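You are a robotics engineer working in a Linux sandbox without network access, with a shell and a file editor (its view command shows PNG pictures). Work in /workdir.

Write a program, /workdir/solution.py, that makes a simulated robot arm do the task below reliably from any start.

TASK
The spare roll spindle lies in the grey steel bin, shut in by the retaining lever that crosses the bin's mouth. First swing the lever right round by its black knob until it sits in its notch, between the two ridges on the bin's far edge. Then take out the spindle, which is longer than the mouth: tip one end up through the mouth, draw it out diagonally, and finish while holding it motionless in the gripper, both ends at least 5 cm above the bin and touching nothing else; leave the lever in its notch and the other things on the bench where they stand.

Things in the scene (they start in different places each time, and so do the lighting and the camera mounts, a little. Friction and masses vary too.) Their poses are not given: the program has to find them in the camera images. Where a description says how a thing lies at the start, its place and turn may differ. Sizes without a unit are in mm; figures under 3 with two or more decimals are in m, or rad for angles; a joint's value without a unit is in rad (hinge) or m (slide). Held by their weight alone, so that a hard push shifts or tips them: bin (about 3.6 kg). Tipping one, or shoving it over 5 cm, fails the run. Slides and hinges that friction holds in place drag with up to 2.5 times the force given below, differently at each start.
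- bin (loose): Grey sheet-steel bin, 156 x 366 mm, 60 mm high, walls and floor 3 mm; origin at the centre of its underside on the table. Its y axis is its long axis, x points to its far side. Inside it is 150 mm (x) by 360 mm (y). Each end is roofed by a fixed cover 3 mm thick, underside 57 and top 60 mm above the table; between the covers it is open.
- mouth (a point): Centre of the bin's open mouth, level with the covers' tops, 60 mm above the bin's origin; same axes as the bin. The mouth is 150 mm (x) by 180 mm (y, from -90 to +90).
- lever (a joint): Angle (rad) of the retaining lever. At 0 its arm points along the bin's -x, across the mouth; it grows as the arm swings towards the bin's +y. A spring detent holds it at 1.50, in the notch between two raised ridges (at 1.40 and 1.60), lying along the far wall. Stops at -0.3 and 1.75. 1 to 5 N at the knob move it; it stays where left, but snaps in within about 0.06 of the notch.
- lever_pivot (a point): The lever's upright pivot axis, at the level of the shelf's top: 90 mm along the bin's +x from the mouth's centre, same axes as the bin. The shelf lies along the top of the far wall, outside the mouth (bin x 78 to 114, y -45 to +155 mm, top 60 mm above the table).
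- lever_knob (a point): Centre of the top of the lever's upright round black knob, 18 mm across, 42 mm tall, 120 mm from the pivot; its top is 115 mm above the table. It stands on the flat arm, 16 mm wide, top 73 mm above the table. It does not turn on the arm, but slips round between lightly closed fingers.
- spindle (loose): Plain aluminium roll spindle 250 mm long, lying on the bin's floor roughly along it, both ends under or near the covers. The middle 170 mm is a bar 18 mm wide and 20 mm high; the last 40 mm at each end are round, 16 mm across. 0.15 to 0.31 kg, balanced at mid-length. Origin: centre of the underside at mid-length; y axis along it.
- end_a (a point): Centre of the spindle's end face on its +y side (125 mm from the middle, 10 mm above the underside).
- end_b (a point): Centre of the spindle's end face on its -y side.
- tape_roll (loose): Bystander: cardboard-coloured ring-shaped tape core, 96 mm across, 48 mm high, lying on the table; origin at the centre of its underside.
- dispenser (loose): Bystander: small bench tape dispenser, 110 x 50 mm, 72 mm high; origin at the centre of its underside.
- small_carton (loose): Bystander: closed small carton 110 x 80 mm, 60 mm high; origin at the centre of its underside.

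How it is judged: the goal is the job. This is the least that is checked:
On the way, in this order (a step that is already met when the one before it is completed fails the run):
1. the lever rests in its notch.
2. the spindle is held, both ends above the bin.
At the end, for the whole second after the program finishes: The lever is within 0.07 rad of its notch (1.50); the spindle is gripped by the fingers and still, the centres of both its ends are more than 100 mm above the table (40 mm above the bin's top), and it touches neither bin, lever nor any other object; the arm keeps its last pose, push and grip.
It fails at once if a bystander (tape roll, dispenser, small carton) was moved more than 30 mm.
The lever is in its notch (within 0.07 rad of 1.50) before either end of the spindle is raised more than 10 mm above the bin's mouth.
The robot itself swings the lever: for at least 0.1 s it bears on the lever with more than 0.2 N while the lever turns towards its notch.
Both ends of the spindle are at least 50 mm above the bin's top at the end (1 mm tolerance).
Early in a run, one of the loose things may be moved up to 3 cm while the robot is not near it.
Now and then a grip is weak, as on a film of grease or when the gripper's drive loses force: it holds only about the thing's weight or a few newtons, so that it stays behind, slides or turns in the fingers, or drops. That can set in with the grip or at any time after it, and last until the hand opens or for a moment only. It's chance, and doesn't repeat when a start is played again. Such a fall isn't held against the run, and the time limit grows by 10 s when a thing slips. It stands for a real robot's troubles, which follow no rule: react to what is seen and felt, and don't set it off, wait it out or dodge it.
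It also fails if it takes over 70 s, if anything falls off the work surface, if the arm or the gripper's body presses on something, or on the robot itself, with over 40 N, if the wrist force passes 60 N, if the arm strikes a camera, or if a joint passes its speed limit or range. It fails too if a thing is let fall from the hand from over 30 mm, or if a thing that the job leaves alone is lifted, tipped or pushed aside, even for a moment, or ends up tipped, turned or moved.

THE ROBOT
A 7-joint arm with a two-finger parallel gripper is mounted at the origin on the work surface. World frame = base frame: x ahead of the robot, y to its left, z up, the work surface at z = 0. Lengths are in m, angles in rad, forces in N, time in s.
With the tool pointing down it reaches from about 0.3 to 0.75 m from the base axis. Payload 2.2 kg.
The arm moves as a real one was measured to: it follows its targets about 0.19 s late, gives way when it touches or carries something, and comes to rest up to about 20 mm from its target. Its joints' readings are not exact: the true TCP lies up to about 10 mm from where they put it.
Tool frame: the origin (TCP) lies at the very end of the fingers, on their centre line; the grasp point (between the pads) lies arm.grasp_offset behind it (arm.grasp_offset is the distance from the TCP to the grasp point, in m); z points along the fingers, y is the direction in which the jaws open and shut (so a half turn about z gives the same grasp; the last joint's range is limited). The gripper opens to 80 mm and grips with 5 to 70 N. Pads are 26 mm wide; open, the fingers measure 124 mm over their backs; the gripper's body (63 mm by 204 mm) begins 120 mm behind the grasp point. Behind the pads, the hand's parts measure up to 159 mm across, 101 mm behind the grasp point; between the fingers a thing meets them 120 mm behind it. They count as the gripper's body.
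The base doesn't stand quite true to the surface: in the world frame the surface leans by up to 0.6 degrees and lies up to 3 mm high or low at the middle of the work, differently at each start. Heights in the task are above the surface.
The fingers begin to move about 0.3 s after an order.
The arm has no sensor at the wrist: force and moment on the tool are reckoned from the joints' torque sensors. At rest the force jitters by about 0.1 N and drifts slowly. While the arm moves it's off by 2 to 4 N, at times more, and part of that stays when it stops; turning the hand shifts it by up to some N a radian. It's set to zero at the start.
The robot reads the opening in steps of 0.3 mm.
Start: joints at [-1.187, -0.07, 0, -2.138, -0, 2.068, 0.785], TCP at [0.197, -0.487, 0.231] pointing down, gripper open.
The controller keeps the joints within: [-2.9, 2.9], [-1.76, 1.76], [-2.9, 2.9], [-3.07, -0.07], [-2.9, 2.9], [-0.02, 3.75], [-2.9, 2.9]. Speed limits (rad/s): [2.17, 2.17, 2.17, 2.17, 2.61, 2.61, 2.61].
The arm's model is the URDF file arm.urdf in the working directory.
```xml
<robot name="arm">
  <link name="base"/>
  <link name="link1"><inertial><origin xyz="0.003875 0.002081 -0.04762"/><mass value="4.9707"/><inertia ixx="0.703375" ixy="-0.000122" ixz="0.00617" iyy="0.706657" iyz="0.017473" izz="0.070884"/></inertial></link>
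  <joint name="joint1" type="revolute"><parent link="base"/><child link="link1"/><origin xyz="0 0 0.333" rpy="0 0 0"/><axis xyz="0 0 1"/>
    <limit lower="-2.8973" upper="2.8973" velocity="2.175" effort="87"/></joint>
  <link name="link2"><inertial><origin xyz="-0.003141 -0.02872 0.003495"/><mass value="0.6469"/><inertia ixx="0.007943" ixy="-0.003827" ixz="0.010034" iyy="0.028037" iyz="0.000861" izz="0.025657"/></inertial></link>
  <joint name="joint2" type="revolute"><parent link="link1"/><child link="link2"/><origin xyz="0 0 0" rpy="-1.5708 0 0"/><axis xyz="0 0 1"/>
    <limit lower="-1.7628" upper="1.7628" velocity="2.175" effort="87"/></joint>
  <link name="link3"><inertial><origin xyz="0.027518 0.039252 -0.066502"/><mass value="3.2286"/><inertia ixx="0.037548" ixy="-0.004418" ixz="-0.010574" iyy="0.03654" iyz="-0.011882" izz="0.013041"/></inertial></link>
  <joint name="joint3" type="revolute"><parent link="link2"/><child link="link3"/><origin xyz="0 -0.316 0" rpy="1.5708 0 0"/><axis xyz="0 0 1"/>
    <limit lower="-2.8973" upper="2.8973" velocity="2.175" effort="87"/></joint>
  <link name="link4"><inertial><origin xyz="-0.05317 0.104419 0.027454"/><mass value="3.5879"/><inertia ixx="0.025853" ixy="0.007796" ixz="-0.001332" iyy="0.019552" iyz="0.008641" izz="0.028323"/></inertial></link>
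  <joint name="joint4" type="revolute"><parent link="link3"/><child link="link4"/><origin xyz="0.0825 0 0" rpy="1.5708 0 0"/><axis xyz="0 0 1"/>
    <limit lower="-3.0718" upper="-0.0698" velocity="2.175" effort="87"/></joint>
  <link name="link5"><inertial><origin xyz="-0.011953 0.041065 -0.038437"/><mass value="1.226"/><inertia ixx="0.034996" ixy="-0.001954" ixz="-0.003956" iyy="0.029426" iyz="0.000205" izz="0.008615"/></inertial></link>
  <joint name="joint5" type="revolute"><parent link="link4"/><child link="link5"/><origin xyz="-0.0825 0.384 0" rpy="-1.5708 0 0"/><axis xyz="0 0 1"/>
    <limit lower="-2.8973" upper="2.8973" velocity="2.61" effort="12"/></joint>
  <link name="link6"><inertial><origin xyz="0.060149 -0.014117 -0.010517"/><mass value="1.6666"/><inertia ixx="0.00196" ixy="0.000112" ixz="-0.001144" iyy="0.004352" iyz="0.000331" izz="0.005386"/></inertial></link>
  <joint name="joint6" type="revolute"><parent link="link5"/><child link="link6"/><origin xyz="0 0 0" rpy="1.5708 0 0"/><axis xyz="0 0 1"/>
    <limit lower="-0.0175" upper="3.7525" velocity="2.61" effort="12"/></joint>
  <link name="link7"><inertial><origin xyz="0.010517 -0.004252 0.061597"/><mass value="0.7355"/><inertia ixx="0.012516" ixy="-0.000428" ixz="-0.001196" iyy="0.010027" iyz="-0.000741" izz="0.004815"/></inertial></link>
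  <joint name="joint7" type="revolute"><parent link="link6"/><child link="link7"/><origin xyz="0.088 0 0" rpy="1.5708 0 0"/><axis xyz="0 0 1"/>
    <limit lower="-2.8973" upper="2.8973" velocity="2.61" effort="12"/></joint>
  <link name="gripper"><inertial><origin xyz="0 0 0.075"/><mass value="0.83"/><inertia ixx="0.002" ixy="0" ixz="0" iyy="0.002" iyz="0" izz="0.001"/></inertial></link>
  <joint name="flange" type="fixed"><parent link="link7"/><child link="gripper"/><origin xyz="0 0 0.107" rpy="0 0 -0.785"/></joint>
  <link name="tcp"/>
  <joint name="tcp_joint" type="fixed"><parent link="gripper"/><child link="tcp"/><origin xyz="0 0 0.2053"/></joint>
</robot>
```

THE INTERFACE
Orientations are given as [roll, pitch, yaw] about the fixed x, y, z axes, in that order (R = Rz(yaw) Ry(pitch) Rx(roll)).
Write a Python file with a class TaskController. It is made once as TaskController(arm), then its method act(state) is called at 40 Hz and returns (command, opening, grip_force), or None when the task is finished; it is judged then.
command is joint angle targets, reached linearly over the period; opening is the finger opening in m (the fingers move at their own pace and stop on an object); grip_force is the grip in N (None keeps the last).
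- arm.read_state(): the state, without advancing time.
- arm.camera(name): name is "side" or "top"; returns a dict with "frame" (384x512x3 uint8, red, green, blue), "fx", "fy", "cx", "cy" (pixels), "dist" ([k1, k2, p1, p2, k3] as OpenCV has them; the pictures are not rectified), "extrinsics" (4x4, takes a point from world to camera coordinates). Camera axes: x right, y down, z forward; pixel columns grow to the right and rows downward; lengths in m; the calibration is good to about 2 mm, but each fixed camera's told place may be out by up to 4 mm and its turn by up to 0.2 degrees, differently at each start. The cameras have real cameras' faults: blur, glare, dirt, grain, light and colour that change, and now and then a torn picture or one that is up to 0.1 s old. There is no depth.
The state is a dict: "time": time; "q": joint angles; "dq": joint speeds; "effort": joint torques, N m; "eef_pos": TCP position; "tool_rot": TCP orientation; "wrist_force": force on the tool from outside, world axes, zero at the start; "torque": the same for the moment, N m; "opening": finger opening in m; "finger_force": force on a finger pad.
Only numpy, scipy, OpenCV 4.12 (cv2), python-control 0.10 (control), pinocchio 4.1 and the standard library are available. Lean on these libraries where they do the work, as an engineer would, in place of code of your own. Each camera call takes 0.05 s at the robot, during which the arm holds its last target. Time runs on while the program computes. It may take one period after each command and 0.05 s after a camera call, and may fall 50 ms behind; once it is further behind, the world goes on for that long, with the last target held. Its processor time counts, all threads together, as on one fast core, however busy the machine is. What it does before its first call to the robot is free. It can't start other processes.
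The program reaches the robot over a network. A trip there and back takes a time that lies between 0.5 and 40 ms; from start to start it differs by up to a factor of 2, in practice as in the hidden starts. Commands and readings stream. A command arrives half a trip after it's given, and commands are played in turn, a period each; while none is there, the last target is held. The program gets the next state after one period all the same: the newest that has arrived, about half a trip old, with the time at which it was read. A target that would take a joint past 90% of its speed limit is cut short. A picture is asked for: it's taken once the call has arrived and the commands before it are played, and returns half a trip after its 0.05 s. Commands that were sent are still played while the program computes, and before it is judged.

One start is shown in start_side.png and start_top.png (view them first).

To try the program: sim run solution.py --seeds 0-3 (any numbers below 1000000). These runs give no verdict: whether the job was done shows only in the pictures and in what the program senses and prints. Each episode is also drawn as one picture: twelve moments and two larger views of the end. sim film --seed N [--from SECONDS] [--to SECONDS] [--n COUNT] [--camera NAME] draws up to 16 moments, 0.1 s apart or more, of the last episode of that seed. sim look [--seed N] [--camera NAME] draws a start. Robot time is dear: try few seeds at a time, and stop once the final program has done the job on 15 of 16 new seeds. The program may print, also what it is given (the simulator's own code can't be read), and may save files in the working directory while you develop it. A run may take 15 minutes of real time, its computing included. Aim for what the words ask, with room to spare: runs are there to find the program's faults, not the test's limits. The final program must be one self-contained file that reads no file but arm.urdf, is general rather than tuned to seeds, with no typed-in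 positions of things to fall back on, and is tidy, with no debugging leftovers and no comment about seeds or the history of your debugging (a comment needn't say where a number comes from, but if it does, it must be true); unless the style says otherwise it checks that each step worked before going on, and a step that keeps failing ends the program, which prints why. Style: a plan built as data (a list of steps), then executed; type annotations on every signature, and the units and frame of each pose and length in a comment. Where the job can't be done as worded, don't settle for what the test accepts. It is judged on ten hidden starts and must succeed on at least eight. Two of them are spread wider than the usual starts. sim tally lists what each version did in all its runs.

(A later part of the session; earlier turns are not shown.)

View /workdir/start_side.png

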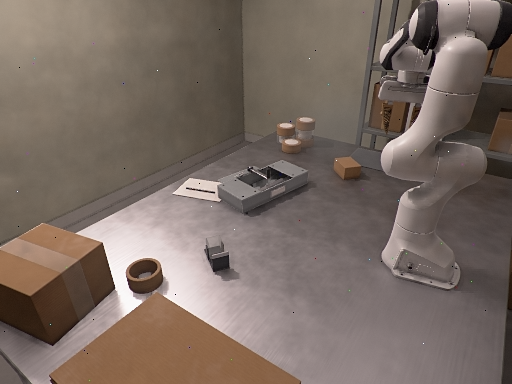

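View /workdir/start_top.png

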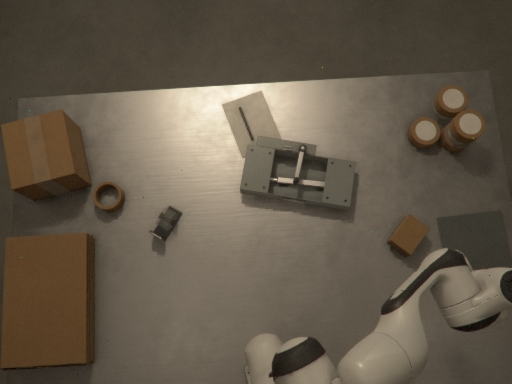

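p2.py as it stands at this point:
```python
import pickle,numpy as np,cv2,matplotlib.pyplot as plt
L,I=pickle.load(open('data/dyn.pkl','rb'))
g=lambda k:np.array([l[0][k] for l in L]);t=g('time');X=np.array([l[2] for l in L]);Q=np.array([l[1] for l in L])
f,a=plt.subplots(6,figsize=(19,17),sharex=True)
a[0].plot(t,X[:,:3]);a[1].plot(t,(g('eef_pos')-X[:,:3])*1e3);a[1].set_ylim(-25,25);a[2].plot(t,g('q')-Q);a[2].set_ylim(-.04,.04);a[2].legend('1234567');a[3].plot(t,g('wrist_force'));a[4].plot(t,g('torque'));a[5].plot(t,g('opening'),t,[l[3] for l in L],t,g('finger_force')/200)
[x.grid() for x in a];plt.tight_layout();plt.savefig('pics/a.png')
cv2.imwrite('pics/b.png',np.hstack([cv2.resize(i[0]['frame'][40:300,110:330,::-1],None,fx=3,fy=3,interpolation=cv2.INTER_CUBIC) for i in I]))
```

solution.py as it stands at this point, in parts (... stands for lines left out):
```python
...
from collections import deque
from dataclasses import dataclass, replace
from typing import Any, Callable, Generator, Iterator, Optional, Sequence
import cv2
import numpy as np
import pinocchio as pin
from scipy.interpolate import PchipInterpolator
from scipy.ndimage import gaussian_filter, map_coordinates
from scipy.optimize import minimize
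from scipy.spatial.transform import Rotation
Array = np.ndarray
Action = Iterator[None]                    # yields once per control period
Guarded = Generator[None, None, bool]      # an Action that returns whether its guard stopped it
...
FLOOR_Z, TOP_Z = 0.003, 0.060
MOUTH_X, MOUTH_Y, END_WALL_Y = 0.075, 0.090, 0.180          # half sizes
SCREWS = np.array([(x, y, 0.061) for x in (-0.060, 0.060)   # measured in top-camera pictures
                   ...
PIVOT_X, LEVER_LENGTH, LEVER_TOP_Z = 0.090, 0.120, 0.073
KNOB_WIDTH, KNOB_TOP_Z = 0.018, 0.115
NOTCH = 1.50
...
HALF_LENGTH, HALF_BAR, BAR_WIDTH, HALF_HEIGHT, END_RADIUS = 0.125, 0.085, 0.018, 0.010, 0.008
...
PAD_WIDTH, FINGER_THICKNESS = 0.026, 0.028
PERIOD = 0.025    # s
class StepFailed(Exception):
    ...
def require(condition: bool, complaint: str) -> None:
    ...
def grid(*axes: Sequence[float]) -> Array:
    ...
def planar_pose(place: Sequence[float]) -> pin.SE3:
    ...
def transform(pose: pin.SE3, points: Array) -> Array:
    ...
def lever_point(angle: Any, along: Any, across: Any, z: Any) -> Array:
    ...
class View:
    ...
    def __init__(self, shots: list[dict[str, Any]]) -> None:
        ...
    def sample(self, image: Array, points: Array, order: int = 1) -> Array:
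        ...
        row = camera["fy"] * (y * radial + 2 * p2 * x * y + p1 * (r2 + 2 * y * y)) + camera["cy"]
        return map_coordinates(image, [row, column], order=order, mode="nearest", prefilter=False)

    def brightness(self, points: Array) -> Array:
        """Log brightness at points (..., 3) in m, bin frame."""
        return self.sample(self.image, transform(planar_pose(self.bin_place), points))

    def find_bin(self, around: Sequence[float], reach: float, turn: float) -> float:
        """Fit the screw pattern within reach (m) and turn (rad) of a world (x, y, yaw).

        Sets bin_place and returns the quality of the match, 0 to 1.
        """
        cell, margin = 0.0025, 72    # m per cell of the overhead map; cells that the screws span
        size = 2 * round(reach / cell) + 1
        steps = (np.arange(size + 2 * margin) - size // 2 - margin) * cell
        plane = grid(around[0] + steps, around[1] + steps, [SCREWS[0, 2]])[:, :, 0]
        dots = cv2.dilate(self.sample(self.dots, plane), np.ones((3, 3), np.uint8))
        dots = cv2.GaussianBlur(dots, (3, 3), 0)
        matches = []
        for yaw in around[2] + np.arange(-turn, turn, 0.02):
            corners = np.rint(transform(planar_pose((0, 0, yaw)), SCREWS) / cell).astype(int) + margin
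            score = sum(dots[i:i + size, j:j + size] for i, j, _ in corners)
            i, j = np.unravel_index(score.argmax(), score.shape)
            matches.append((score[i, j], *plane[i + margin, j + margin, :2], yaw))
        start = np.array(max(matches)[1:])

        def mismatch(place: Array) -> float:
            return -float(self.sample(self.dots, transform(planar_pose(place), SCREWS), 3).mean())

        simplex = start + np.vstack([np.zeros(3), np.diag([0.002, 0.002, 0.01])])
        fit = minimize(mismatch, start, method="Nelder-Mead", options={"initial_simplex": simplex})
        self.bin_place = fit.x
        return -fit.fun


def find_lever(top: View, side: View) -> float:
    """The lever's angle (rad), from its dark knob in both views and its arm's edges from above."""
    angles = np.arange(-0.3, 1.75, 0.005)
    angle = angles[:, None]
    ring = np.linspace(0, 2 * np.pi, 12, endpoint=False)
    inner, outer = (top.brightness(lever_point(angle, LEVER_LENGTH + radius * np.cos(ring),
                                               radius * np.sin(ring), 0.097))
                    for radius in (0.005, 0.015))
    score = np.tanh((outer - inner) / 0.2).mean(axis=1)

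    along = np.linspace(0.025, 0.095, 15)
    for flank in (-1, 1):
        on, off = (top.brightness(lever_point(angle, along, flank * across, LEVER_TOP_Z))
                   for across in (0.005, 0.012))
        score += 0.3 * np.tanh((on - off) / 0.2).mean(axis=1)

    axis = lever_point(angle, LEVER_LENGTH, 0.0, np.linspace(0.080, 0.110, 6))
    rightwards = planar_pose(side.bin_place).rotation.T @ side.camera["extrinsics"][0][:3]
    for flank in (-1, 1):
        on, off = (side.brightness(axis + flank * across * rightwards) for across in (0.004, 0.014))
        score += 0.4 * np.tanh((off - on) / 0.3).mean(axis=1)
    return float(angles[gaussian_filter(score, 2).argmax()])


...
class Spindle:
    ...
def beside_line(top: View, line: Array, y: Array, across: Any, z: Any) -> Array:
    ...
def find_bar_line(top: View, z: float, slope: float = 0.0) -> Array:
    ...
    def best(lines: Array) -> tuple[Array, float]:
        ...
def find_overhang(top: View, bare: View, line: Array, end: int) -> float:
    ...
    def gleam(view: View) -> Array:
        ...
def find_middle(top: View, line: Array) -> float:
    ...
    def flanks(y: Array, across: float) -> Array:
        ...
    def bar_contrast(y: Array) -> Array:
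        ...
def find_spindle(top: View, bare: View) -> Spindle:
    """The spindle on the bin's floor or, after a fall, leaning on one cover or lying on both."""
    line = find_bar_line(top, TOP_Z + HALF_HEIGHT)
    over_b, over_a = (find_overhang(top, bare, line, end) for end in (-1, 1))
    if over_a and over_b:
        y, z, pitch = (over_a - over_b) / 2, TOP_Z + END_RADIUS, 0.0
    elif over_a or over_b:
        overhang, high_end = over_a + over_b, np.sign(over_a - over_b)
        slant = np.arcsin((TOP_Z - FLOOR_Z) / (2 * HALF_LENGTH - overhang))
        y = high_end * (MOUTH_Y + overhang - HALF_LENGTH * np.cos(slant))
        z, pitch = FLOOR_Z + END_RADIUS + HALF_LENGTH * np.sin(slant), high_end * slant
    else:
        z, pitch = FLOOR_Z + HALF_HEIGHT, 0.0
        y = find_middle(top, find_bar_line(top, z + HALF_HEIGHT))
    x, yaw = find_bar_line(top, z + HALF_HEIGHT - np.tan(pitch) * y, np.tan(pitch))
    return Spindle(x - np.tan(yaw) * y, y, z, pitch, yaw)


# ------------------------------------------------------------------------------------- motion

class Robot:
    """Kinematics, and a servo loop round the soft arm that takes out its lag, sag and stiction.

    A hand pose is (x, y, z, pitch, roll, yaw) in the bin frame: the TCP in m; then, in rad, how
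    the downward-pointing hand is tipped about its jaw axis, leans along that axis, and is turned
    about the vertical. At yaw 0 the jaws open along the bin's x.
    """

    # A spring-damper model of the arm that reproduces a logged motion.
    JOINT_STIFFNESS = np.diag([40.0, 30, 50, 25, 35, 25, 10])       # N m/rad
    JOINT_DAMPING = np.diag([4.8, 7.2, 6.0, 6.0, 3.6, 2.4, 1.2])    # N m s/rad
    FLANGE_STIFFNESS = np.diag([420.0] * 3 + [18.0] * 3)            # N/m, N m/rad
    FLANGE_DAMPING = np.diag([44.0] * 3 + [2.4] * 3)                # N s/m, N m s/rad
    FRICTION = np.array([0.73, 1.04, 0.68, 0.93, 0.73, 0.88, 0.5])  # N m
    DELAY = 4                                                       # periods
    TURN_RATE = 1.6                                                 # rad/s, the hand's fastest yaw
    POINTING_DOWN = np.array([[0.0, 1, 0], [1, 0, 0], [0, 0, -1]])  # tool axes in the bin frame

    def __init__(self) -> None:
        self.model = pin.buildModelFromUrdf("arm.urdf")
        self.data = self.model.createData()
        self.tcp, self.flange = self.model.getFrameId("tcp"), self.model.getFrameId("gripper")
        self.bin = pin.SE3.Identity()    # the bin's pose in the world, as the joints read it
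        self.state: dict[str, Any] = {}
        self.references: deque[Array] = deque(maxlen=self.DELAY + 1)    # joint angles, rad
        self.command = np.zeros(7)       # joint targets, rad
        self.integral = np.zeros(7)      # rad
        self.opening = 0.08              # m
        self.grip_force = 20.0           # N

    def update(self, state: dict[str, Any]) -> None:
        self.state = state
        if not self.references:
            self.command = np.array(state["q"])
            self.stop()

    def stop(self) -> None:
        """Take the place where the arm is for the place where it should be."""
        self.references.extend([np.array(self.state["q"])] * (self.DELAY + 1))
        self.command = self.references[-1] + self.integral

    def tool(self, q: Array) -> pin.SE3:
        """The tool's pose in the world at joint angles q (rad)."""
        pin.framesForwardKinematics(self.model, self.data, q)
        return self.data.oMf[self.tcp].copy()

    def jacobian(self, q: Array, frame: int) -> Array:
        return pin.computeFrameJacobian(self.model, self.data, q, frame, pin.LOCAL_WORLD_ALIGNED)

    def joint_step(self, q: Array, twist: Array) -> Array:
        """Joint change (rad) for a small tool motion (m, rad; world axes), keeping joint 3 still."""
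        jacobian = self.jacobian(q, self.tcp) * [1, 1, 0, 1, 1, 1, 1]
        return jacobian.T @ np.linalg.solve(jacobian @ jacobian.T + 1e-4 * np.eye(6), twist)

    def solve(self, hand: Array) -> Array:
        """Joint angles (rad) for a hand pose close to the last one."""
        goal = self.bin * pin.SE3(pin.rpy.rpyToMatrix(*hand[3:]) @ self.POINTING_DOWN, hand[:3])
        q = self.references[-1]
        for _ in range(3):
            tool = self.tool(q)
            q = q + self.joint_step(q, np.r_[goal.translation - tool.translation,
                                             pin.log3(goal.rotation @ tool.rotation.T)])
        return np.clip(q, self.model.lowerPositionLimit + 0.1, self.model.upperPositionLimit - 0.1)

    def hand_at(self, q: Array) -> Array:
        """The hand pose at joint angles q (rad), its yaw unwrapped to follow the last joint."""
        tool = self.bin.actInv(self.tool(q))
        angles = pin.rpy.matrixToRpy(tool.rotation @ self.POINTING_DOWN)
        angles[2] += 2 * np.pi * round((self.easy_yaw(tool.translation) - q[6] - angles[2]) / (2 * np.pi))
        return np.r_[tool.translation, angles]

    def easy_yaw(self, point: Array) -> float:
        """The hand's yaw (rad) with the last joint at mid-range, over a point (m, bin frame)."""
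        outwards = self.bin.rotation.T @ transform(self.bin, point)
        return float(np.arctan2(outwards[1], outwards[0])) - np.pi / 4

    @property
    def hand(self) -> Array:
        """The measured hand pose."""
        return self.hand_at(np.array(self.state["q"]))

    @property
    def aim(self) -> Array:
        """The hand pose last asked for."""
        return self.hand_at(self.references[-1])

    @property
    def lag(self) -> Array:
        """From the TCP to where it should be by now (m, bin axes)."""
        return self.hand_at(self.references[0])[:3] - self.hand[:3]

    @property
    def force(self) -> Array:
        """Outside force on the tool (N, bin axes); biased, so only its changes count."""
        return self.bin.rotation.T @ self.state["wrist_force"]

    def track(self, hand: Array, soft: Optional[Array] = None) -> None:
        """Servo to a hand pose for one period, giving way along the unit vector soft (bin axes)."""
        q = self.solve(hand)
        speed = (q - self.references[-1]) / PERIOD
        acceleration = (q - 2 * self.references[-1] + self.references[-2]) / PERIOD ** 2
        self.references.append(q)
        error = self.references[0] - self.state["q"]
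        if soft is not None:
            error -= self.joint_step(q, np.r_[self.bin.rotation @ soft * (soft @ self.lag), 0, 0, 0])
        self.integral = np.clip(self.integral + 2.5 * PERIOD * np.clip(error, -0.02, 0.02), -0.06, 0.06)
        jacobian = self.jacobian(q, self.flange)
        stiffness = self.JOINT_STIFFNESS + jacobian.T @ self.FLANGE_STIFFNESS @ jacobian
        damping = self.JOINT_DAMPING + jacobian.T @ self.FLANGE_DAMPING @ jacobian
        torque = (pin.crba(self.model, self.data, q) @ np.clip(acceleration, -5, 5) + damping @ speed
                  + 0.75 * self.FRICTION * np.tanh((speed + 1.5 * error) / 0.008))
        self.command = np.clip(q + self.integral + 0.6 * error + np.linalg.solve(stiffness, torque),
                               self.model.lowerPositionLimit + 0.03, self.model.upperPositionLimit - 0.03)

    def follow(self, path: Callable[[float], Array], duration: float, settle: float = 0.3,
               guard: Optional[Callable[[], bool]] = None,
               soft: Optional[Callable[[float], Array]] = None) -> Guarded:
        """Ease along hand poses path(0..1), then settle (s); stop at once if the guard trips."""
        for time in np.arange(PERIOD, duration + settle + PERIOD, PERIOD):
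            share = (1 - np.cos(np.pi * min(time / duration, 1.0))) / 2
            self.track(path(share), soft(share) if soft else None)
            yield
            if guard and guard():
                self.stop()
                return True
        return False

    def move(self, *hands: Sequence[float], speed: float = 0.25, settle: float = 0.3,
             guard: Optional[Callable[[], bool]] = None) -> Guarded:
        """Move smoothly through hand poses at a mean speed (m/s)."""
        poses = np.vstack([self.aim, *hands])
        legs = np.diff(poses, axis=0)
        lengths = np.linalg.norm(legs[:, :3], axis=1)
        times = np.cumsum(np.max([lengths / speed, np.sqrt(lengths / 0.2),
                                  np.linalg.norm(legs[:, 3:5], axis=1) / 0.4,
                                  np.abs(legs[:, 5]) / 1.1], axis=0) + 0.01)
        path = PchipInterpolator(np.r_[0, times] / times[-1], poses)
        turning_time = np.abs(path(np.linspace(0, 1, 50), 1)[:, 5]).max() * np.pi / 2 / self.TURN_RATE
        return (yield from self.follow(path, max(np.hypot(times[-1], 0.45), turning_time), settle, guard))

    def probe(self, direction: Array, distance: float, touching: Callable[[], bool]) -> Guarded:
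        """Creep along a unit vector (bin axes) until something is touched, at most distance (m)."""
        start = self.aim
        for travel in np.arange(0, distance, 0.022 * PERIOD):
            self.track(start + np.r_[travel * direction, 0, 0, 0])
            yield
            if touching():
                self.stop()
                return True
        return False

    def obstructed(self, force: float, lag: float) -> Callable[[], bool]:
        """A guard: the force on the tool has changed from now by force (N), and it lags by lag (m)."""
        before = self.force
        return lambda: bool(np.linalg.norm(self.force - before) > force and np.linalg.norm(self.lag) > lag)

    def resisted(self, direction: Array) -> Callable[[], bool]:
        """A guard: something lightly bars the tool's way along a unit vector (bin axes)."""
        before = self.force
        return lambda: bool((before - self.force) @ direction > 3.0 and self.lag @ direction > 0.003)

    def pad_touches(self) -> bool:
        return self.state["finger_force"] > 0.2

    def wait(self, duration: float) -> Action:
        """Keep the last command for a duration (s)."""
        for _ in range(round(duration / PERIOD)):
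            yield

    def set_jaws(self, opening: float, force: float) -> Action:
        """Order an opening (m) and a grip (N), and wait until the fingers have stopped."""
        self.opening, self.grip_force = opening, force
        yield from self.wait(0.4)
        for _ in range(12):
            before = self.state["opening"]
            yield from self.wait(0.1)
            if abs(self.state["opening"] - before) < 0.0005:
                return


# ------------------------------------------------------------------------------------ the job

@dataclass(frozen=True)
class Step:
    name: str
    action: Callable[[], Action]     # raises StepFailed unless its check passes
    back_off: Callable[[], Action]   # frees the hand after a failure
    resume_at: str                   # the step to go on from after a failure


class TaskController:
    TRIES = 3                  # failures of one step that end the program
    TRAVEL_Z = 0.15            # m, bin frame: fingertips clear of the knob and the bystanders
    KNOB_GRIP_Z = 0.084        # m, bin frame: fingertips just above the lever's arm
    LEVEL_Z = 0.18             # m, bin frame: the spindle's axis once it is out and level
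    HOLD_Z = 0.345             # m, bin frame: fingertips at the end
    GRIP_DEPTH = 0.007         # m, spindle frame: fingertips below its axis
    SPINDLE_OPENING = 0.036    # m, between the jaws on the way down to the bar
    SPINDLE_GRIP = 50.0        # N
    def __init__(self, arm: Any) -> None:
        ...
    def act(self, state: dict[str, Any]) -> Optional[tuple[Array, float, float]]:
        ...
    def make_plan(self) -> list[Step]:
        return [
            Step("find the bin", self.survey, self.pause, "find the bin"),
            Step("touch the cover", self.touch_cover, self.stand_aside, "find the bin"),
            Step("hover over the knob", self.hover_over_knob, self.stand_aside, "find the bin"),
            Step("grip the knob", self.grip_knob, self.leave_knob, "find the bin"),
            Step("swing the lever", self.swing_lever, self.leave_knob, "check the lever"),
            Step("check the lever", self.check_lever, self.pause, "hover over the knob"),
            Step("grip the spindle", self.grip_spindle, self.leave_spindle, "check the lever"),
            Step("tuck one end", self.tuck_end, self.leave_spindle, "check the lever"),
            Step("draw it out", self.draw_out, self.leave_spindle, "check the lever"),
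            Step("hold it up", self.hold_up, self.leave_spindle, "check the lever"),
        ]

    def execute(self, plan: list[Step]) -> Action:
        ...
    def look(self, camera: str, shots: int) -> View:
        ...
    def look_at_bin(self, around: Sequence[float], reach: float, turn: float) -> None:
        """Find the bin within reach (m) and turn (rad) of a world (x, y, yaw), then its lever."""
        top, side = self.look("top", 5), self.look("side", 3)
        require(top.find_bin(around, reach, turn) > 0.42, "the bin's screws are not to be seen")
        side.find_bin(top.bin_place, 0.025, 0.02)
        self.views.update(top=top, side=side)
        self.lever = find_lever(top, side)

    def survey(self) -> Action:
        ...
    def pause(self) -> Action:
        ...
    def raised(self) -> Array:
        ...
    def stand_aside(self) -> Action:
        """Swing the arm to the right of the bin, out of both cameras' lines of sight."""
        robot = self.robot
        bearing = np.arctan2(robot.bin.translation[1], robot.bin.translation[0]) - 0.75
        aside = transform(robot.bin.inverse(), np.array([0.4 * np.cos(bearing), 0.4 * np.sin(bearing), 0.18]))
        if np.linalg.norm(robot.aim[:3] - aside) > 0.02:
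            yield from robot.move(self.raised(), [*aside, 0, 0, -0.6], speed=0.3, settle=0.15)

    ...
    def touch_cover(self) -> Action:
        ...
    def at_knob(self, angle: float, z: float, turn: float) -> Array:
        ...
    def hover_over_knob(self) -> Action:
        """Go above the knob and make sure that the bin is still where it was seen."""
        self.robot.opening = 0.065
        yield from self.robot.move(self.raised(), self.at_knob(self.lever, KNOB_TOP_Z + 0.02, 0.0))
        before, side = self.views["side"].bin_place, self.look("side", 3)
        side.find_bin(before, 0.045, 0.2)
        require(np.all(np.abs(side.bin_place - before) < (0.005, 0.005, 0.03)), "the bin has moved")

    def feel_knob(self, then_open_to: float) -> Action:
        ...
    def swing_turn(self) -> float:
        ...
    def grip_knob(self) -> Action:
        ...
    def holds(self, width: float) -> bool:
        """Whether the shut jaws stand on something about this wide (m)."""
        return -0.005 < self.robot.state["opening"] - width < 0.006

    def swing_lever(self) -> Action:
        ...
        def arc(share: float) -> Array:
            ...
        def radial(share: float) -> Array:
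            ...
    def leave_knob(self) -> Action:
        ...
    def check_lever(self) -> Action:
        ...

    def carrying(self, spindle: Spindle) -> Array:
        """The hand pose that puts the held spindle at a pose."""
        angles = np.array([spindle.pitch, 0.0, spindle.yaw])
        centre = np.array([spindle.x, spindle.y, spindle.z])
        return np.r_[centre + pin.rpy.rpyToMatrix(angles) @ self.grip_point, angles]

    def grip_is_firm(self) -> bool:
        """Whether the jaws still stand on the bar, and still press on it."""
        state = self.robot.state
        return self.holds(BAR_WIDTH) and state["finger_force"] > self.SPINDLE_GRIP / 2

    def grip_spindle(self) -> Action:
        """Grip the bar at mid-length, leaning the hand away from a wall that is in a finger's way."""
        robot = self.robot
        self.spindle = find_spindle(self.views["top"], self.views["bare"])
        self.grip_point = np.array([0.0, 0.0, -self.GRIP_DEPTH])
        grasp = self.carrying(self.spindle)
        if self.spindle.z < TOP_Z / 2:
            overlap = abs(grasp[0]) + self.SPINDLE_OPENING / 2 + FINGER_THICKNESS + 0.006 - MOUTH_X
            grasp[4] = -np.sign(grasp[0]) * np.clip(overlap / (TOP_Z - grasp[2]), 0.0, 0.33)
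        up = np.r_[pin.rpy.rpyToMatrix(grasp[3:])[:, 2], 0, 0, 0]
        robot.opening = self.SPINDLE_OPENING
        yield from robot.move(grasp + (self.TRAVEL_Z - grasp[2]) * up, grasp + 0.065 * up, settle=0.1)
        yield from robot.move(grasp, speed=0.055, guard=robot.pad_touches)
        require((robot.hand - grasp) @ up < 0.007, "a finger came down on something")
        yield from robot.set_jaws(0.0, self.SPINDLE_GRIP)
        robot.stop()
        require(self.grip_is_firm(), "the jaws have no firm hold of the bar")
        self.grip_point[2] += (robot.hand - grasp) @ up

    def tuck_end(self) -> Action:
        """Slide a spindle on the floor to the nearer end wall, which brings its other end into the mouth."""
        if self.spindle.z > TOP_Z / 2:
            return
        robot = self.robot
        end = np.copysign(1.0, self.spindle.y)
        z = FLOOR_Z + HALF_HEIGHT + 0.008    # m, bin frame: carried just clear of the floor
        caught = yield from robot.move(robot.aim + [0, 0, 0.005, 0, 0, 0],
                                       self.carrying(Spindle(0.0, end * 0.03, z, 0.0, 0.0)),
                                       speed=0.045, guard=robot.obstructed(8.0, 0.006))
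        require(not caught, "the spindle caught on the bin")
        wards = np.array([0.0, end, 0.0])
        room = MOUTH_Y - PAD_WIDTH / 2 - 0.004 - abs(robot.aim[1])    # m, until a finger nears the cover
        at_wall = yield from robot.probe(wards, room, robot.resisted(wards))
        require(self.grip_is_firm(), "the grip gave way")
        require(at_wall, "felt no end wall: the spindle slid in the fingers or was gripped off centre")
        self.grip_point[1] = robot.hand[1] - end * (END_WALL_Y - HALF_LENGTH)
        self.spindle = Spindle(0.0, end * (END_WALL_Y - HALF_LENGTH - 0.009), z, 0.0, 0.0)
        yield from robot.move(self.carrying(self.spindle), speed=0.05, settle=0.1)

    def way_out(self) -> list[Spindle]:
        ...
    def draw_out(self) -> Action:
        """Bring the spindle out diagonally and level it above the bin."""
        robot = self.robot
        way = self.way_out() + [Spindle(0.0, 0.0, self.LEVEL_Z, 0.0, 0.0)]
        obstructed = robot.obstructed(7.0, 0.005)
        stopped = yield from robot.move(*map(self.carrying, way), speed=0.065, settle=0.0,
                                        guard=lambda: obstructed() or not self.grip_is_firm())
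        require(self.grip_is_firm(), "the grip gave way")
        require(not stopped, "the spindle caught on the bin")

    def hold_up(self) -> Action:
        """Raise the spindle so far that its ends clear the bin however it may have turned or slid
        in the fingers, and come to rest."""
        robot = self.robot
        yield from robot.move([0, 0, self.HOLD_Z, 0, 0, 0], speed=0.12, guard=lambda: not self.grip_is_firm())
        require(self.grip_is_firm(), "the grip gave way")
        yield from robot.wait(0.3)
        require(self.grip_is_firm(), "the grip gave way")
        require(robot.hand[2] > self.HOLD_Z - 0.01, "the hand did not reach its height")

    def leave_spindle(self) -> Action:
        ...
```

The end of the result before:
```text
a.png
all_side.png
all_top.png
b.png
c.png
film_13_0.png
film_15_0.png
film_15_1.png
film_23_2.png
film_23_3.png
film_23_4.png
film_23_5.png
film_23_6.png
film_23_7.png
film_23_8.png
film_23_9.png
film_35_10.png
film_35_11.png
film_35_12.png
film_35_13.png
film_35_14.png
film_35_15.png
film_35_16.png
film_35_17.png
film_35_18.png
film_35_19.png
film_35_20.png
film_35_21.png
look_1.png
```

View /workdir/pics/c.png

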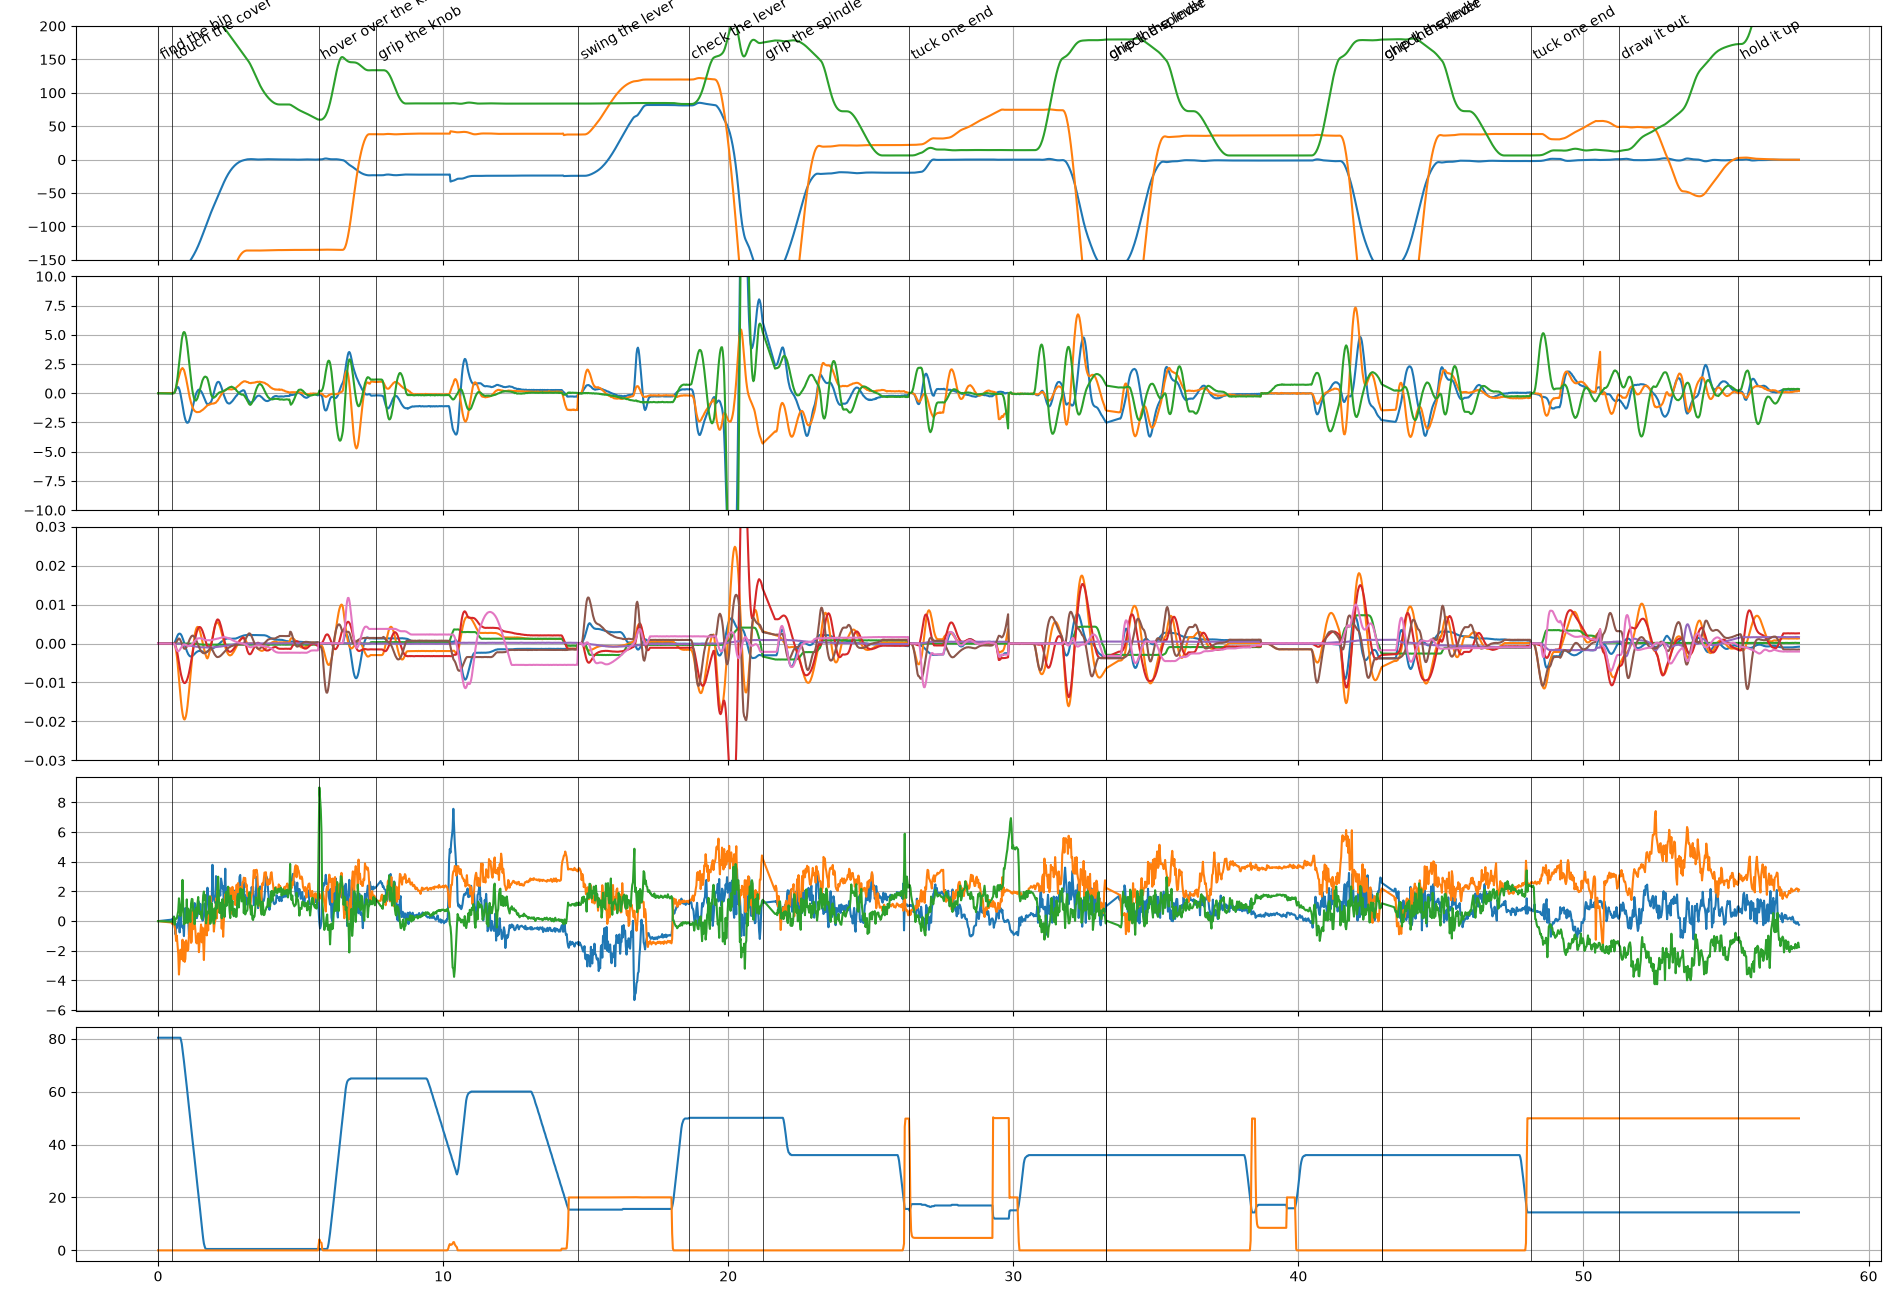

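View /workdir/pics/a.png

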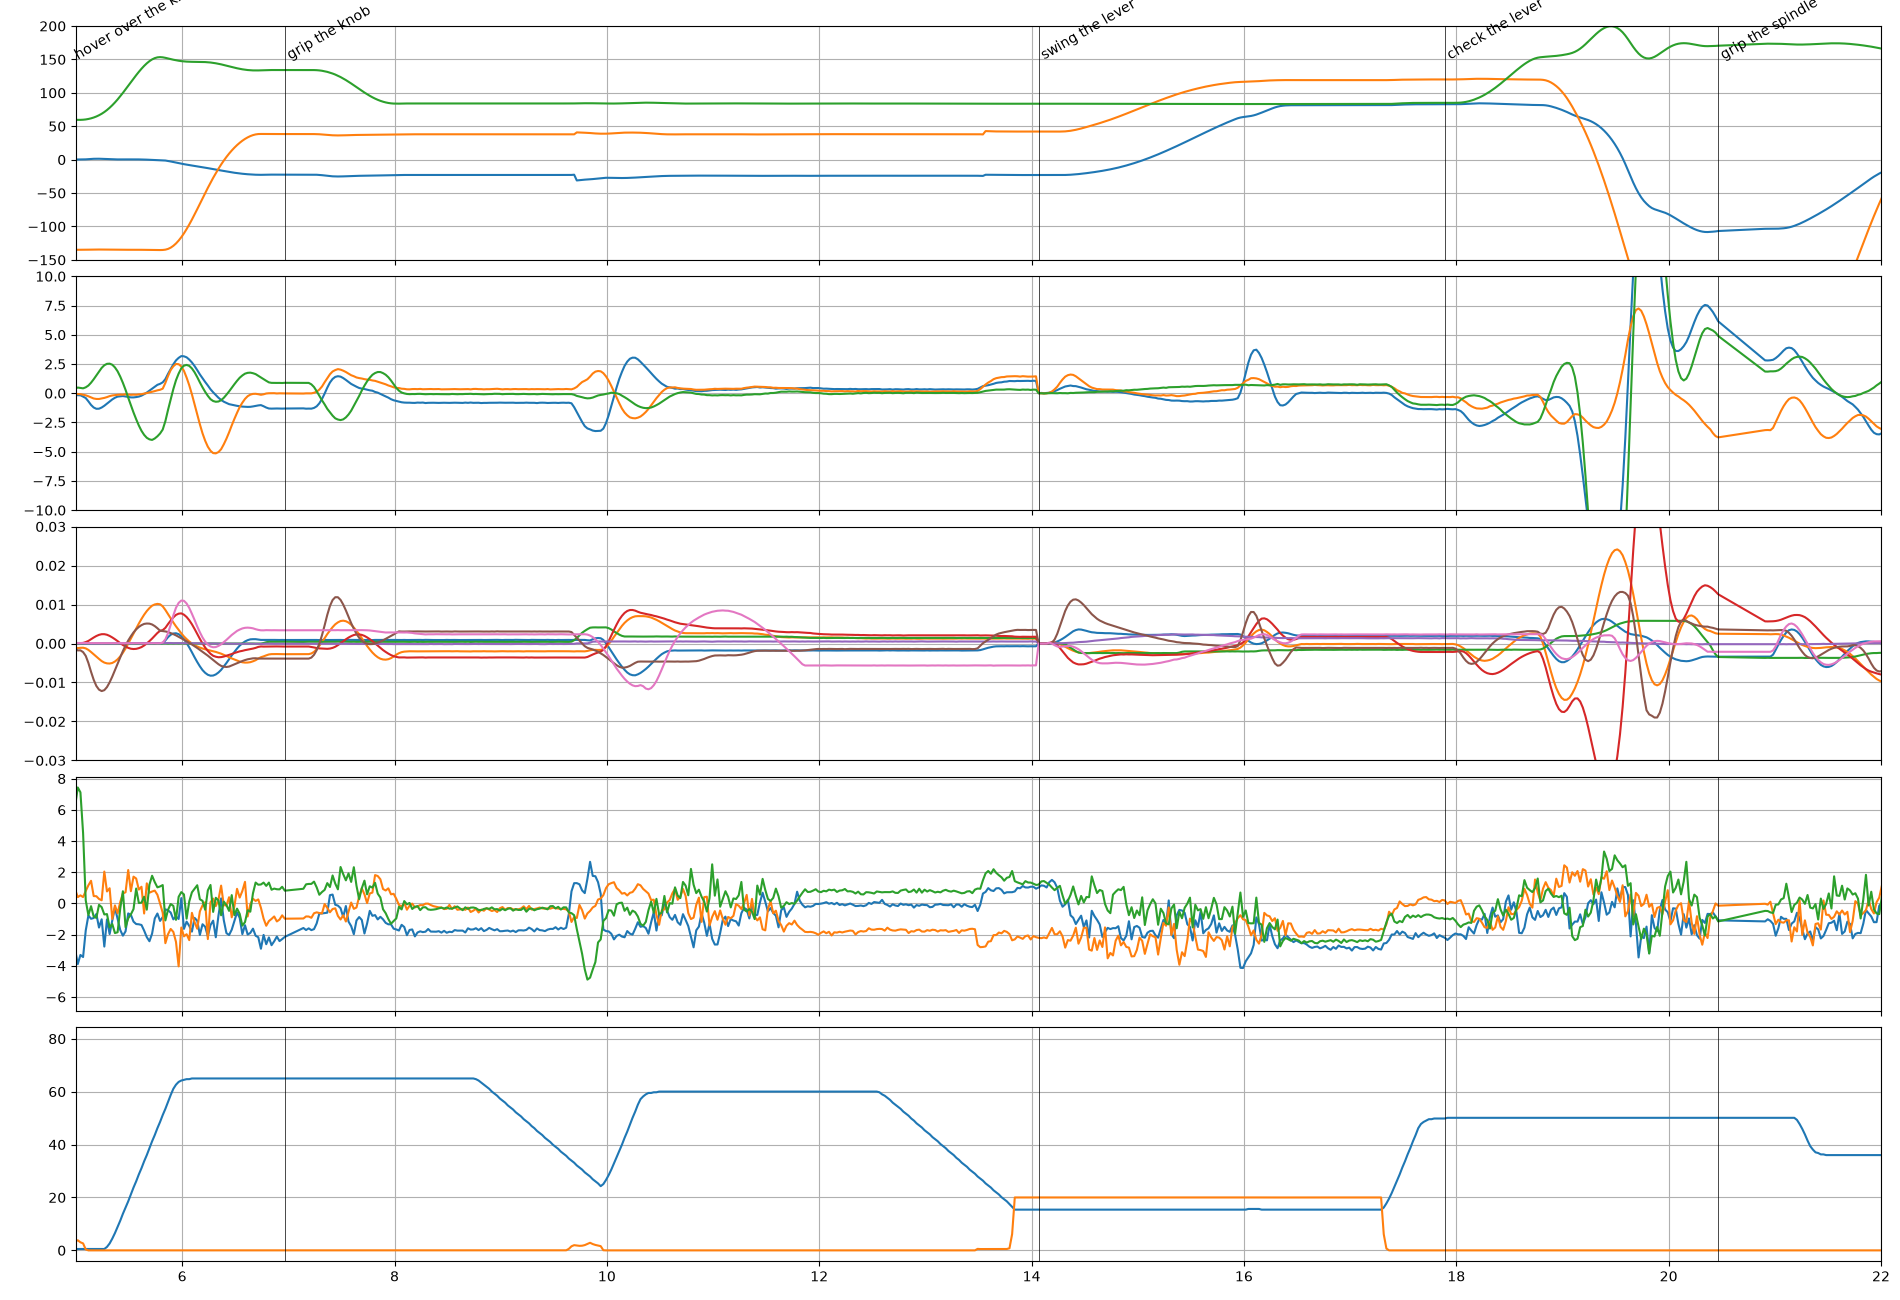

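```bash
cd /workdir; python - <<'E'
s=open('solution.py').read()
def R(a,b):
    global s
    assert s.count(a)==1,a
    s=s.replace(a,b)
R("speed=0.3, settle=0.15","speed=0.22, settle=0.15")
R("TRIES = 3 ","TRIES = 4 ")
R("HOLD_Z = 0.345             # m, bin frame: fingertips at the end","HOLD_Z = 0.375             # m, bin frame: fingertips at the end, a spindle's length + 65 mm over the bin")
R("return -0.005 < self","return -0.007 < self")
R("top.bin_place, 0.025, 0.02","top.bin_place, 0.035, 0.02")
R('''        def mismatch(place: Array) -> float:
            return -float(self.sample(self.dots, transform(planar_pose(place), SCREWS), 3).mean())

''','')
R("[1:])\n\n        simplex","[1:])\n        simplex")
R('''minimize(mismatch, start, method="Nelder-Mead", options''','''minimize(lambda place: -self.screw_match(place), start, method="Nelder-Mead",
                       options''')
R('''    def find_bin(self''','''    def screw_match(self, place: Array) -> float:
        """How well, 0 to 1, the picture shows the screws of a bin at a world (x m, y m, yaw rad)."""
        return float(self.sample(self.dots, transform(planar_pose(place), SCREWS), order=3).mean())

    def find_bin(self''')
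R("returns the quality of the match, 0 to 1.","returns its screw_match.")
R('''        side.find_bin(before, 0.045, 0.2)
        require(np.all(np.abs(side.bin_place - before) < (0.005, 0.005, 0.03)), "the bin has moved")
''','''        require(side.find_bin(before, 0.045, 0.2) < side.screw_match(before) + 0.1, "the bin has moved")
''')
i=s.index("    def grip_is_firm");j=s.index("    def grip_spindle")
s=s[:i]+'''    def gripping(self, motion: Guarded) -> Guarded:
        """Run a motion, failing as soon as the jaws leave the bar or stop pressing on it."""
        while self.holds(BAR_WIDTH) and self.robot.state["finger_force"] > self.SPINDLE_GRIP / 2:
            try:
                next(motion)
            except StopIteration as end:
                return end.value
            yield
        self.robot.stop()
        raise StepFailed("the grip gave way")

'''+s[j:]
R('require(self.grip_is_firm(), "the jaws have no firm hold of the bar")','require(self.holds(BAR_WIDTH), "the bar is not between the pads")')
R('''        caught = yield from robot.move(robot.aim + [0, 0, 0.005, 0, 0, 0],
                                       self.carrying(Spindle(0.0, end * 0.03, z, 0.0, 0.0)),
                                       speed=0.045, guard=robot.obstructed(8.0, 0.006))
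''','''        lifted, centred = robot.aim + [0, 0, 0.005, 0, 0, 0], self.carrying(Spindle(0.0, end * 0.03, z, 0.0, 0.0))
        caught = yield from self.gripping(
            robot.move(lifted, centred, speed=0.045, guard=robot.obstructed(8.0, 0.006)))
''')
R('''yield from robot.probe(wards, room, robot.resisted(wards))
        require(self.grip_is_firm(), "the grip gave way")
''','''yield from self.gripping(robot.probe(to_wall, room, robot.resisted(to_wall)))
''')
R("        wards = np","        to_wall = np")
R('''        obstructed = robot.obstructed(7.0, 0.005)
        stopped = yield from robot.move(*map(self.carrying, way), speed=0.065, settle=0.0,
                                        guard=lambda: obstructed() or not self.grip_is_firm())
        require(self.grip_is_firm(), "the grip gave way")
        require(not stopped,''','''        caught = yield from self.gripping(
            robot.move(*map(self.carrying, way), speed=0.065, settle=0.0, guard=robot.obstructed(7.0, 0.005)))
        require(not caught,''')
i=s.index("        yield from robot.move([0, 0, self.HOLD_Z")
s=s[:i]+'''        yield from self.gripping(robot.move([0, 0, self.HOLD_Z, 0, 0, 0], speed=0.12))
        yield from self.gripping(robot.wait(0.3))
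        require(robot.hand[2] > self.HOLD_Z - 0.01, "the hand did not reach its height")

    def set_down(self) -> Action:
        """Lower the hand until the spindle rests on the bin or is no longer between the jaws."""
        robot = self.robot
        yield from robot.wait(0.2)
        robot.stop()
        obstructed = robot.obstructed(6.0, 0.004)
        hand = robot.aim
        if hand[2] < TOP_Z - 0.018 and not self.spindle.pitch:
            hand[3] = 0.0    # the raised end is not over a cover yet, so it can lie flat again
        for z, speed in ((TOP_Z + 0.04, 0.12), (FLOOR_Z + 0.003, 0.03)):    # m, bin frame; m/s
            if hand[2] > z:
                hand[2] = z
                if (yield from robot.move(hand, speed=speed, settle=0.1,
                                          guard=lambda: obstructed() or not self.holds(BAR_WIDTH))):
                    return

    def leave_spindle(self) -> Action:
        if self.holds(BAR_WIDTH):
            yield from self.set_down()
        yield from self.robot.set_jaws(self.SPINDLE_OPENING, 20.0)
        yield from self.stand_aside()
'''
R("def gripping(self, motion: Guarded)","def gripping(self, motion: Action)")
open('solution.py','w').write(s)
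E
cat > t4.py <<'E'
import pickle,glob,sys
src=open('solution.py').read().replace("\n    along = np.linspace(0.025","\n    D.append(score.copy())\n    along = np.linspace(0.025").replace("\n    axis = lever_point","\n    D.append(score.copy())\n    axis = lever_point").replace("    return float(angles[","    D.append(score)\n    return float(angles[")
D=[];exec(src);A=np.arange(-0.3, 1.75, 0.005);o=[]
for f in sorted(glob.glob(sys.argv[1])):
    L,K,M=pickle.load(open(f,'rb'));T,S=[View(k['shots']) for k in K if k['step']=='check the lever'][:2]
    T.find_bin((.5,0,0),.3,1.2);S.find_bin(T.bin_place,.035,.02);D.clear();a=find_lever(T,S)
    print(f,round(a,3),[(round(float(A[gaussian_filter(x,2).argmax()]),3),round(float(x.max()),2)) for x in (D[0],D[1]-D[0],D[2]-D[1])],round(D[2].max()-D[2][abs(A-a)>.15].max(),2))
    im=T.brightness(grid(np.arange(.125,.05,-.0004),np.arange(.16,-.02,-.0004),[.073])[:,:,0]);im=cv2.cvtColor(cv2.normalize(im,None,0,255,cv2.NORM_MINMAX).astype(np.uint8),8)
    p=lever_point(1.5,np.array([0,.15]),0,0);cv2.line(im,*[(int((.16-y)/.0004),int((.125-x)/.0004)) for x,y,z in p],(0,0,255));cv2.putText(im,'%.3f'%a,(5,20),0,.6,(0,255,255));o.append(im)
o+=[o[0]*0]*3;cv2.imwrite('pics/b.png',np.vstack([np.hstack(o[i:i+4]) for i in range(0,len(o)-3,4)]))
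E
python t4.py 'data/[ade]_*'
```

View /workdir/pics/b.png

```text
data/a_196_5317.pkl 1.49 [(1.52, 0.71), (1.475, 0.47), (1.465, 0.78)] 1.29
data/a_422_5297.pkl 1.49 [(1.495, 0.93), (1.465, 0.52), (1.51, 0.77)] 1.57
data/d_123_5291.pkl 1.505 [(1.485, 0.98), (1.5, 0.59), (1.515, 0.8)] 1.47
data/d_242_5127.pkl 1.49 [(1.5, 0.97), (1.485, 0.53), (1.495, 0.78)] 1.67
data/d_371_5386.pkl 1.475 [(1.495, 0.96), (1.455, 0.43), (1.47, 0.79)] 1.49
data/d_385_5304.pkl 1.495 [(1.505, 0.95), (1.48, 0.59), (1.49, 0.79)] 1.64
data/d_45_5382.pkl 1.495 [(1.51, 0.96), (1.47, 0.58), (1.525, 0.8)] 1.63
data/d_487_5330.pkl 1.475 [(1.485, 0.95), (1.46, 0.4), (1.485, 0.8)] 1.34
data/d_547_5205.pkl 1.5 [(1.505, 0.95), (1.47, 0.41), (1.505, 0.76)] 1.33
data/d_96_5343.pkl 1.475 [(1.485, 0.93), (1.46, 0.52), (1.49, 0.8)] 1.45
data/e_189_5162.pkl 1.48 [(1.48, 0.97), (1.475, 0.59), (1.45, 0.8)] 1.42
data/e_201_5398.pkl 1.485 [(1.49, 0.97), (1.485, 0.58), (1.48, 0.8)] 1.78
data/e_208_5097.pkl 1.505 [(1.51, 0.91), (1.49, 0.55), (1.51, 0.72)] 1.68
data/e_262_5267.pkl 1.485 [(1.5, 0.97), (1.455, 0.43), (1.49, 0.8)] 1.65
data/e_297_5212.pkl 1.485 [(1.495, 0.97), (1.47, 0.29), (1.48, 0.67)] 1.33
data/e_421_5283.pkl 1.485 [(1.49, 0.98), (1.475, 0.54), (1.49, 0.8)] 1.53
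data/e_5_5116.pkl 1.495 [(1.495, 0.97), (1.485, 0.58), (1.51, 0.8)] 1.41
data/e_72_5130.pkl 1.485 [(1.49, 0.92), (1.465, 0.53), (1.49, 0.69)] 1.27
data/e_785_5414.pkl 1.465 [(1.49, 0.99), (1.475, 0.6), (1.45, 0.79)] 1.39
data/e_88_5279.pkl 1.475 [(1.49, 0.82), (1.47, 0.54), (1.445, 0.77)] 1.31
data/e_89_5419.pkl 1.485 [(1.485, 0.97), (1.475, 0.58), (1.495, 0.8)] 1.83
data/e_8_5195.pkl 1.5 [(1.52, 0.97), (1.48, 0.58), (1.495, 0.8)] 1.77
```

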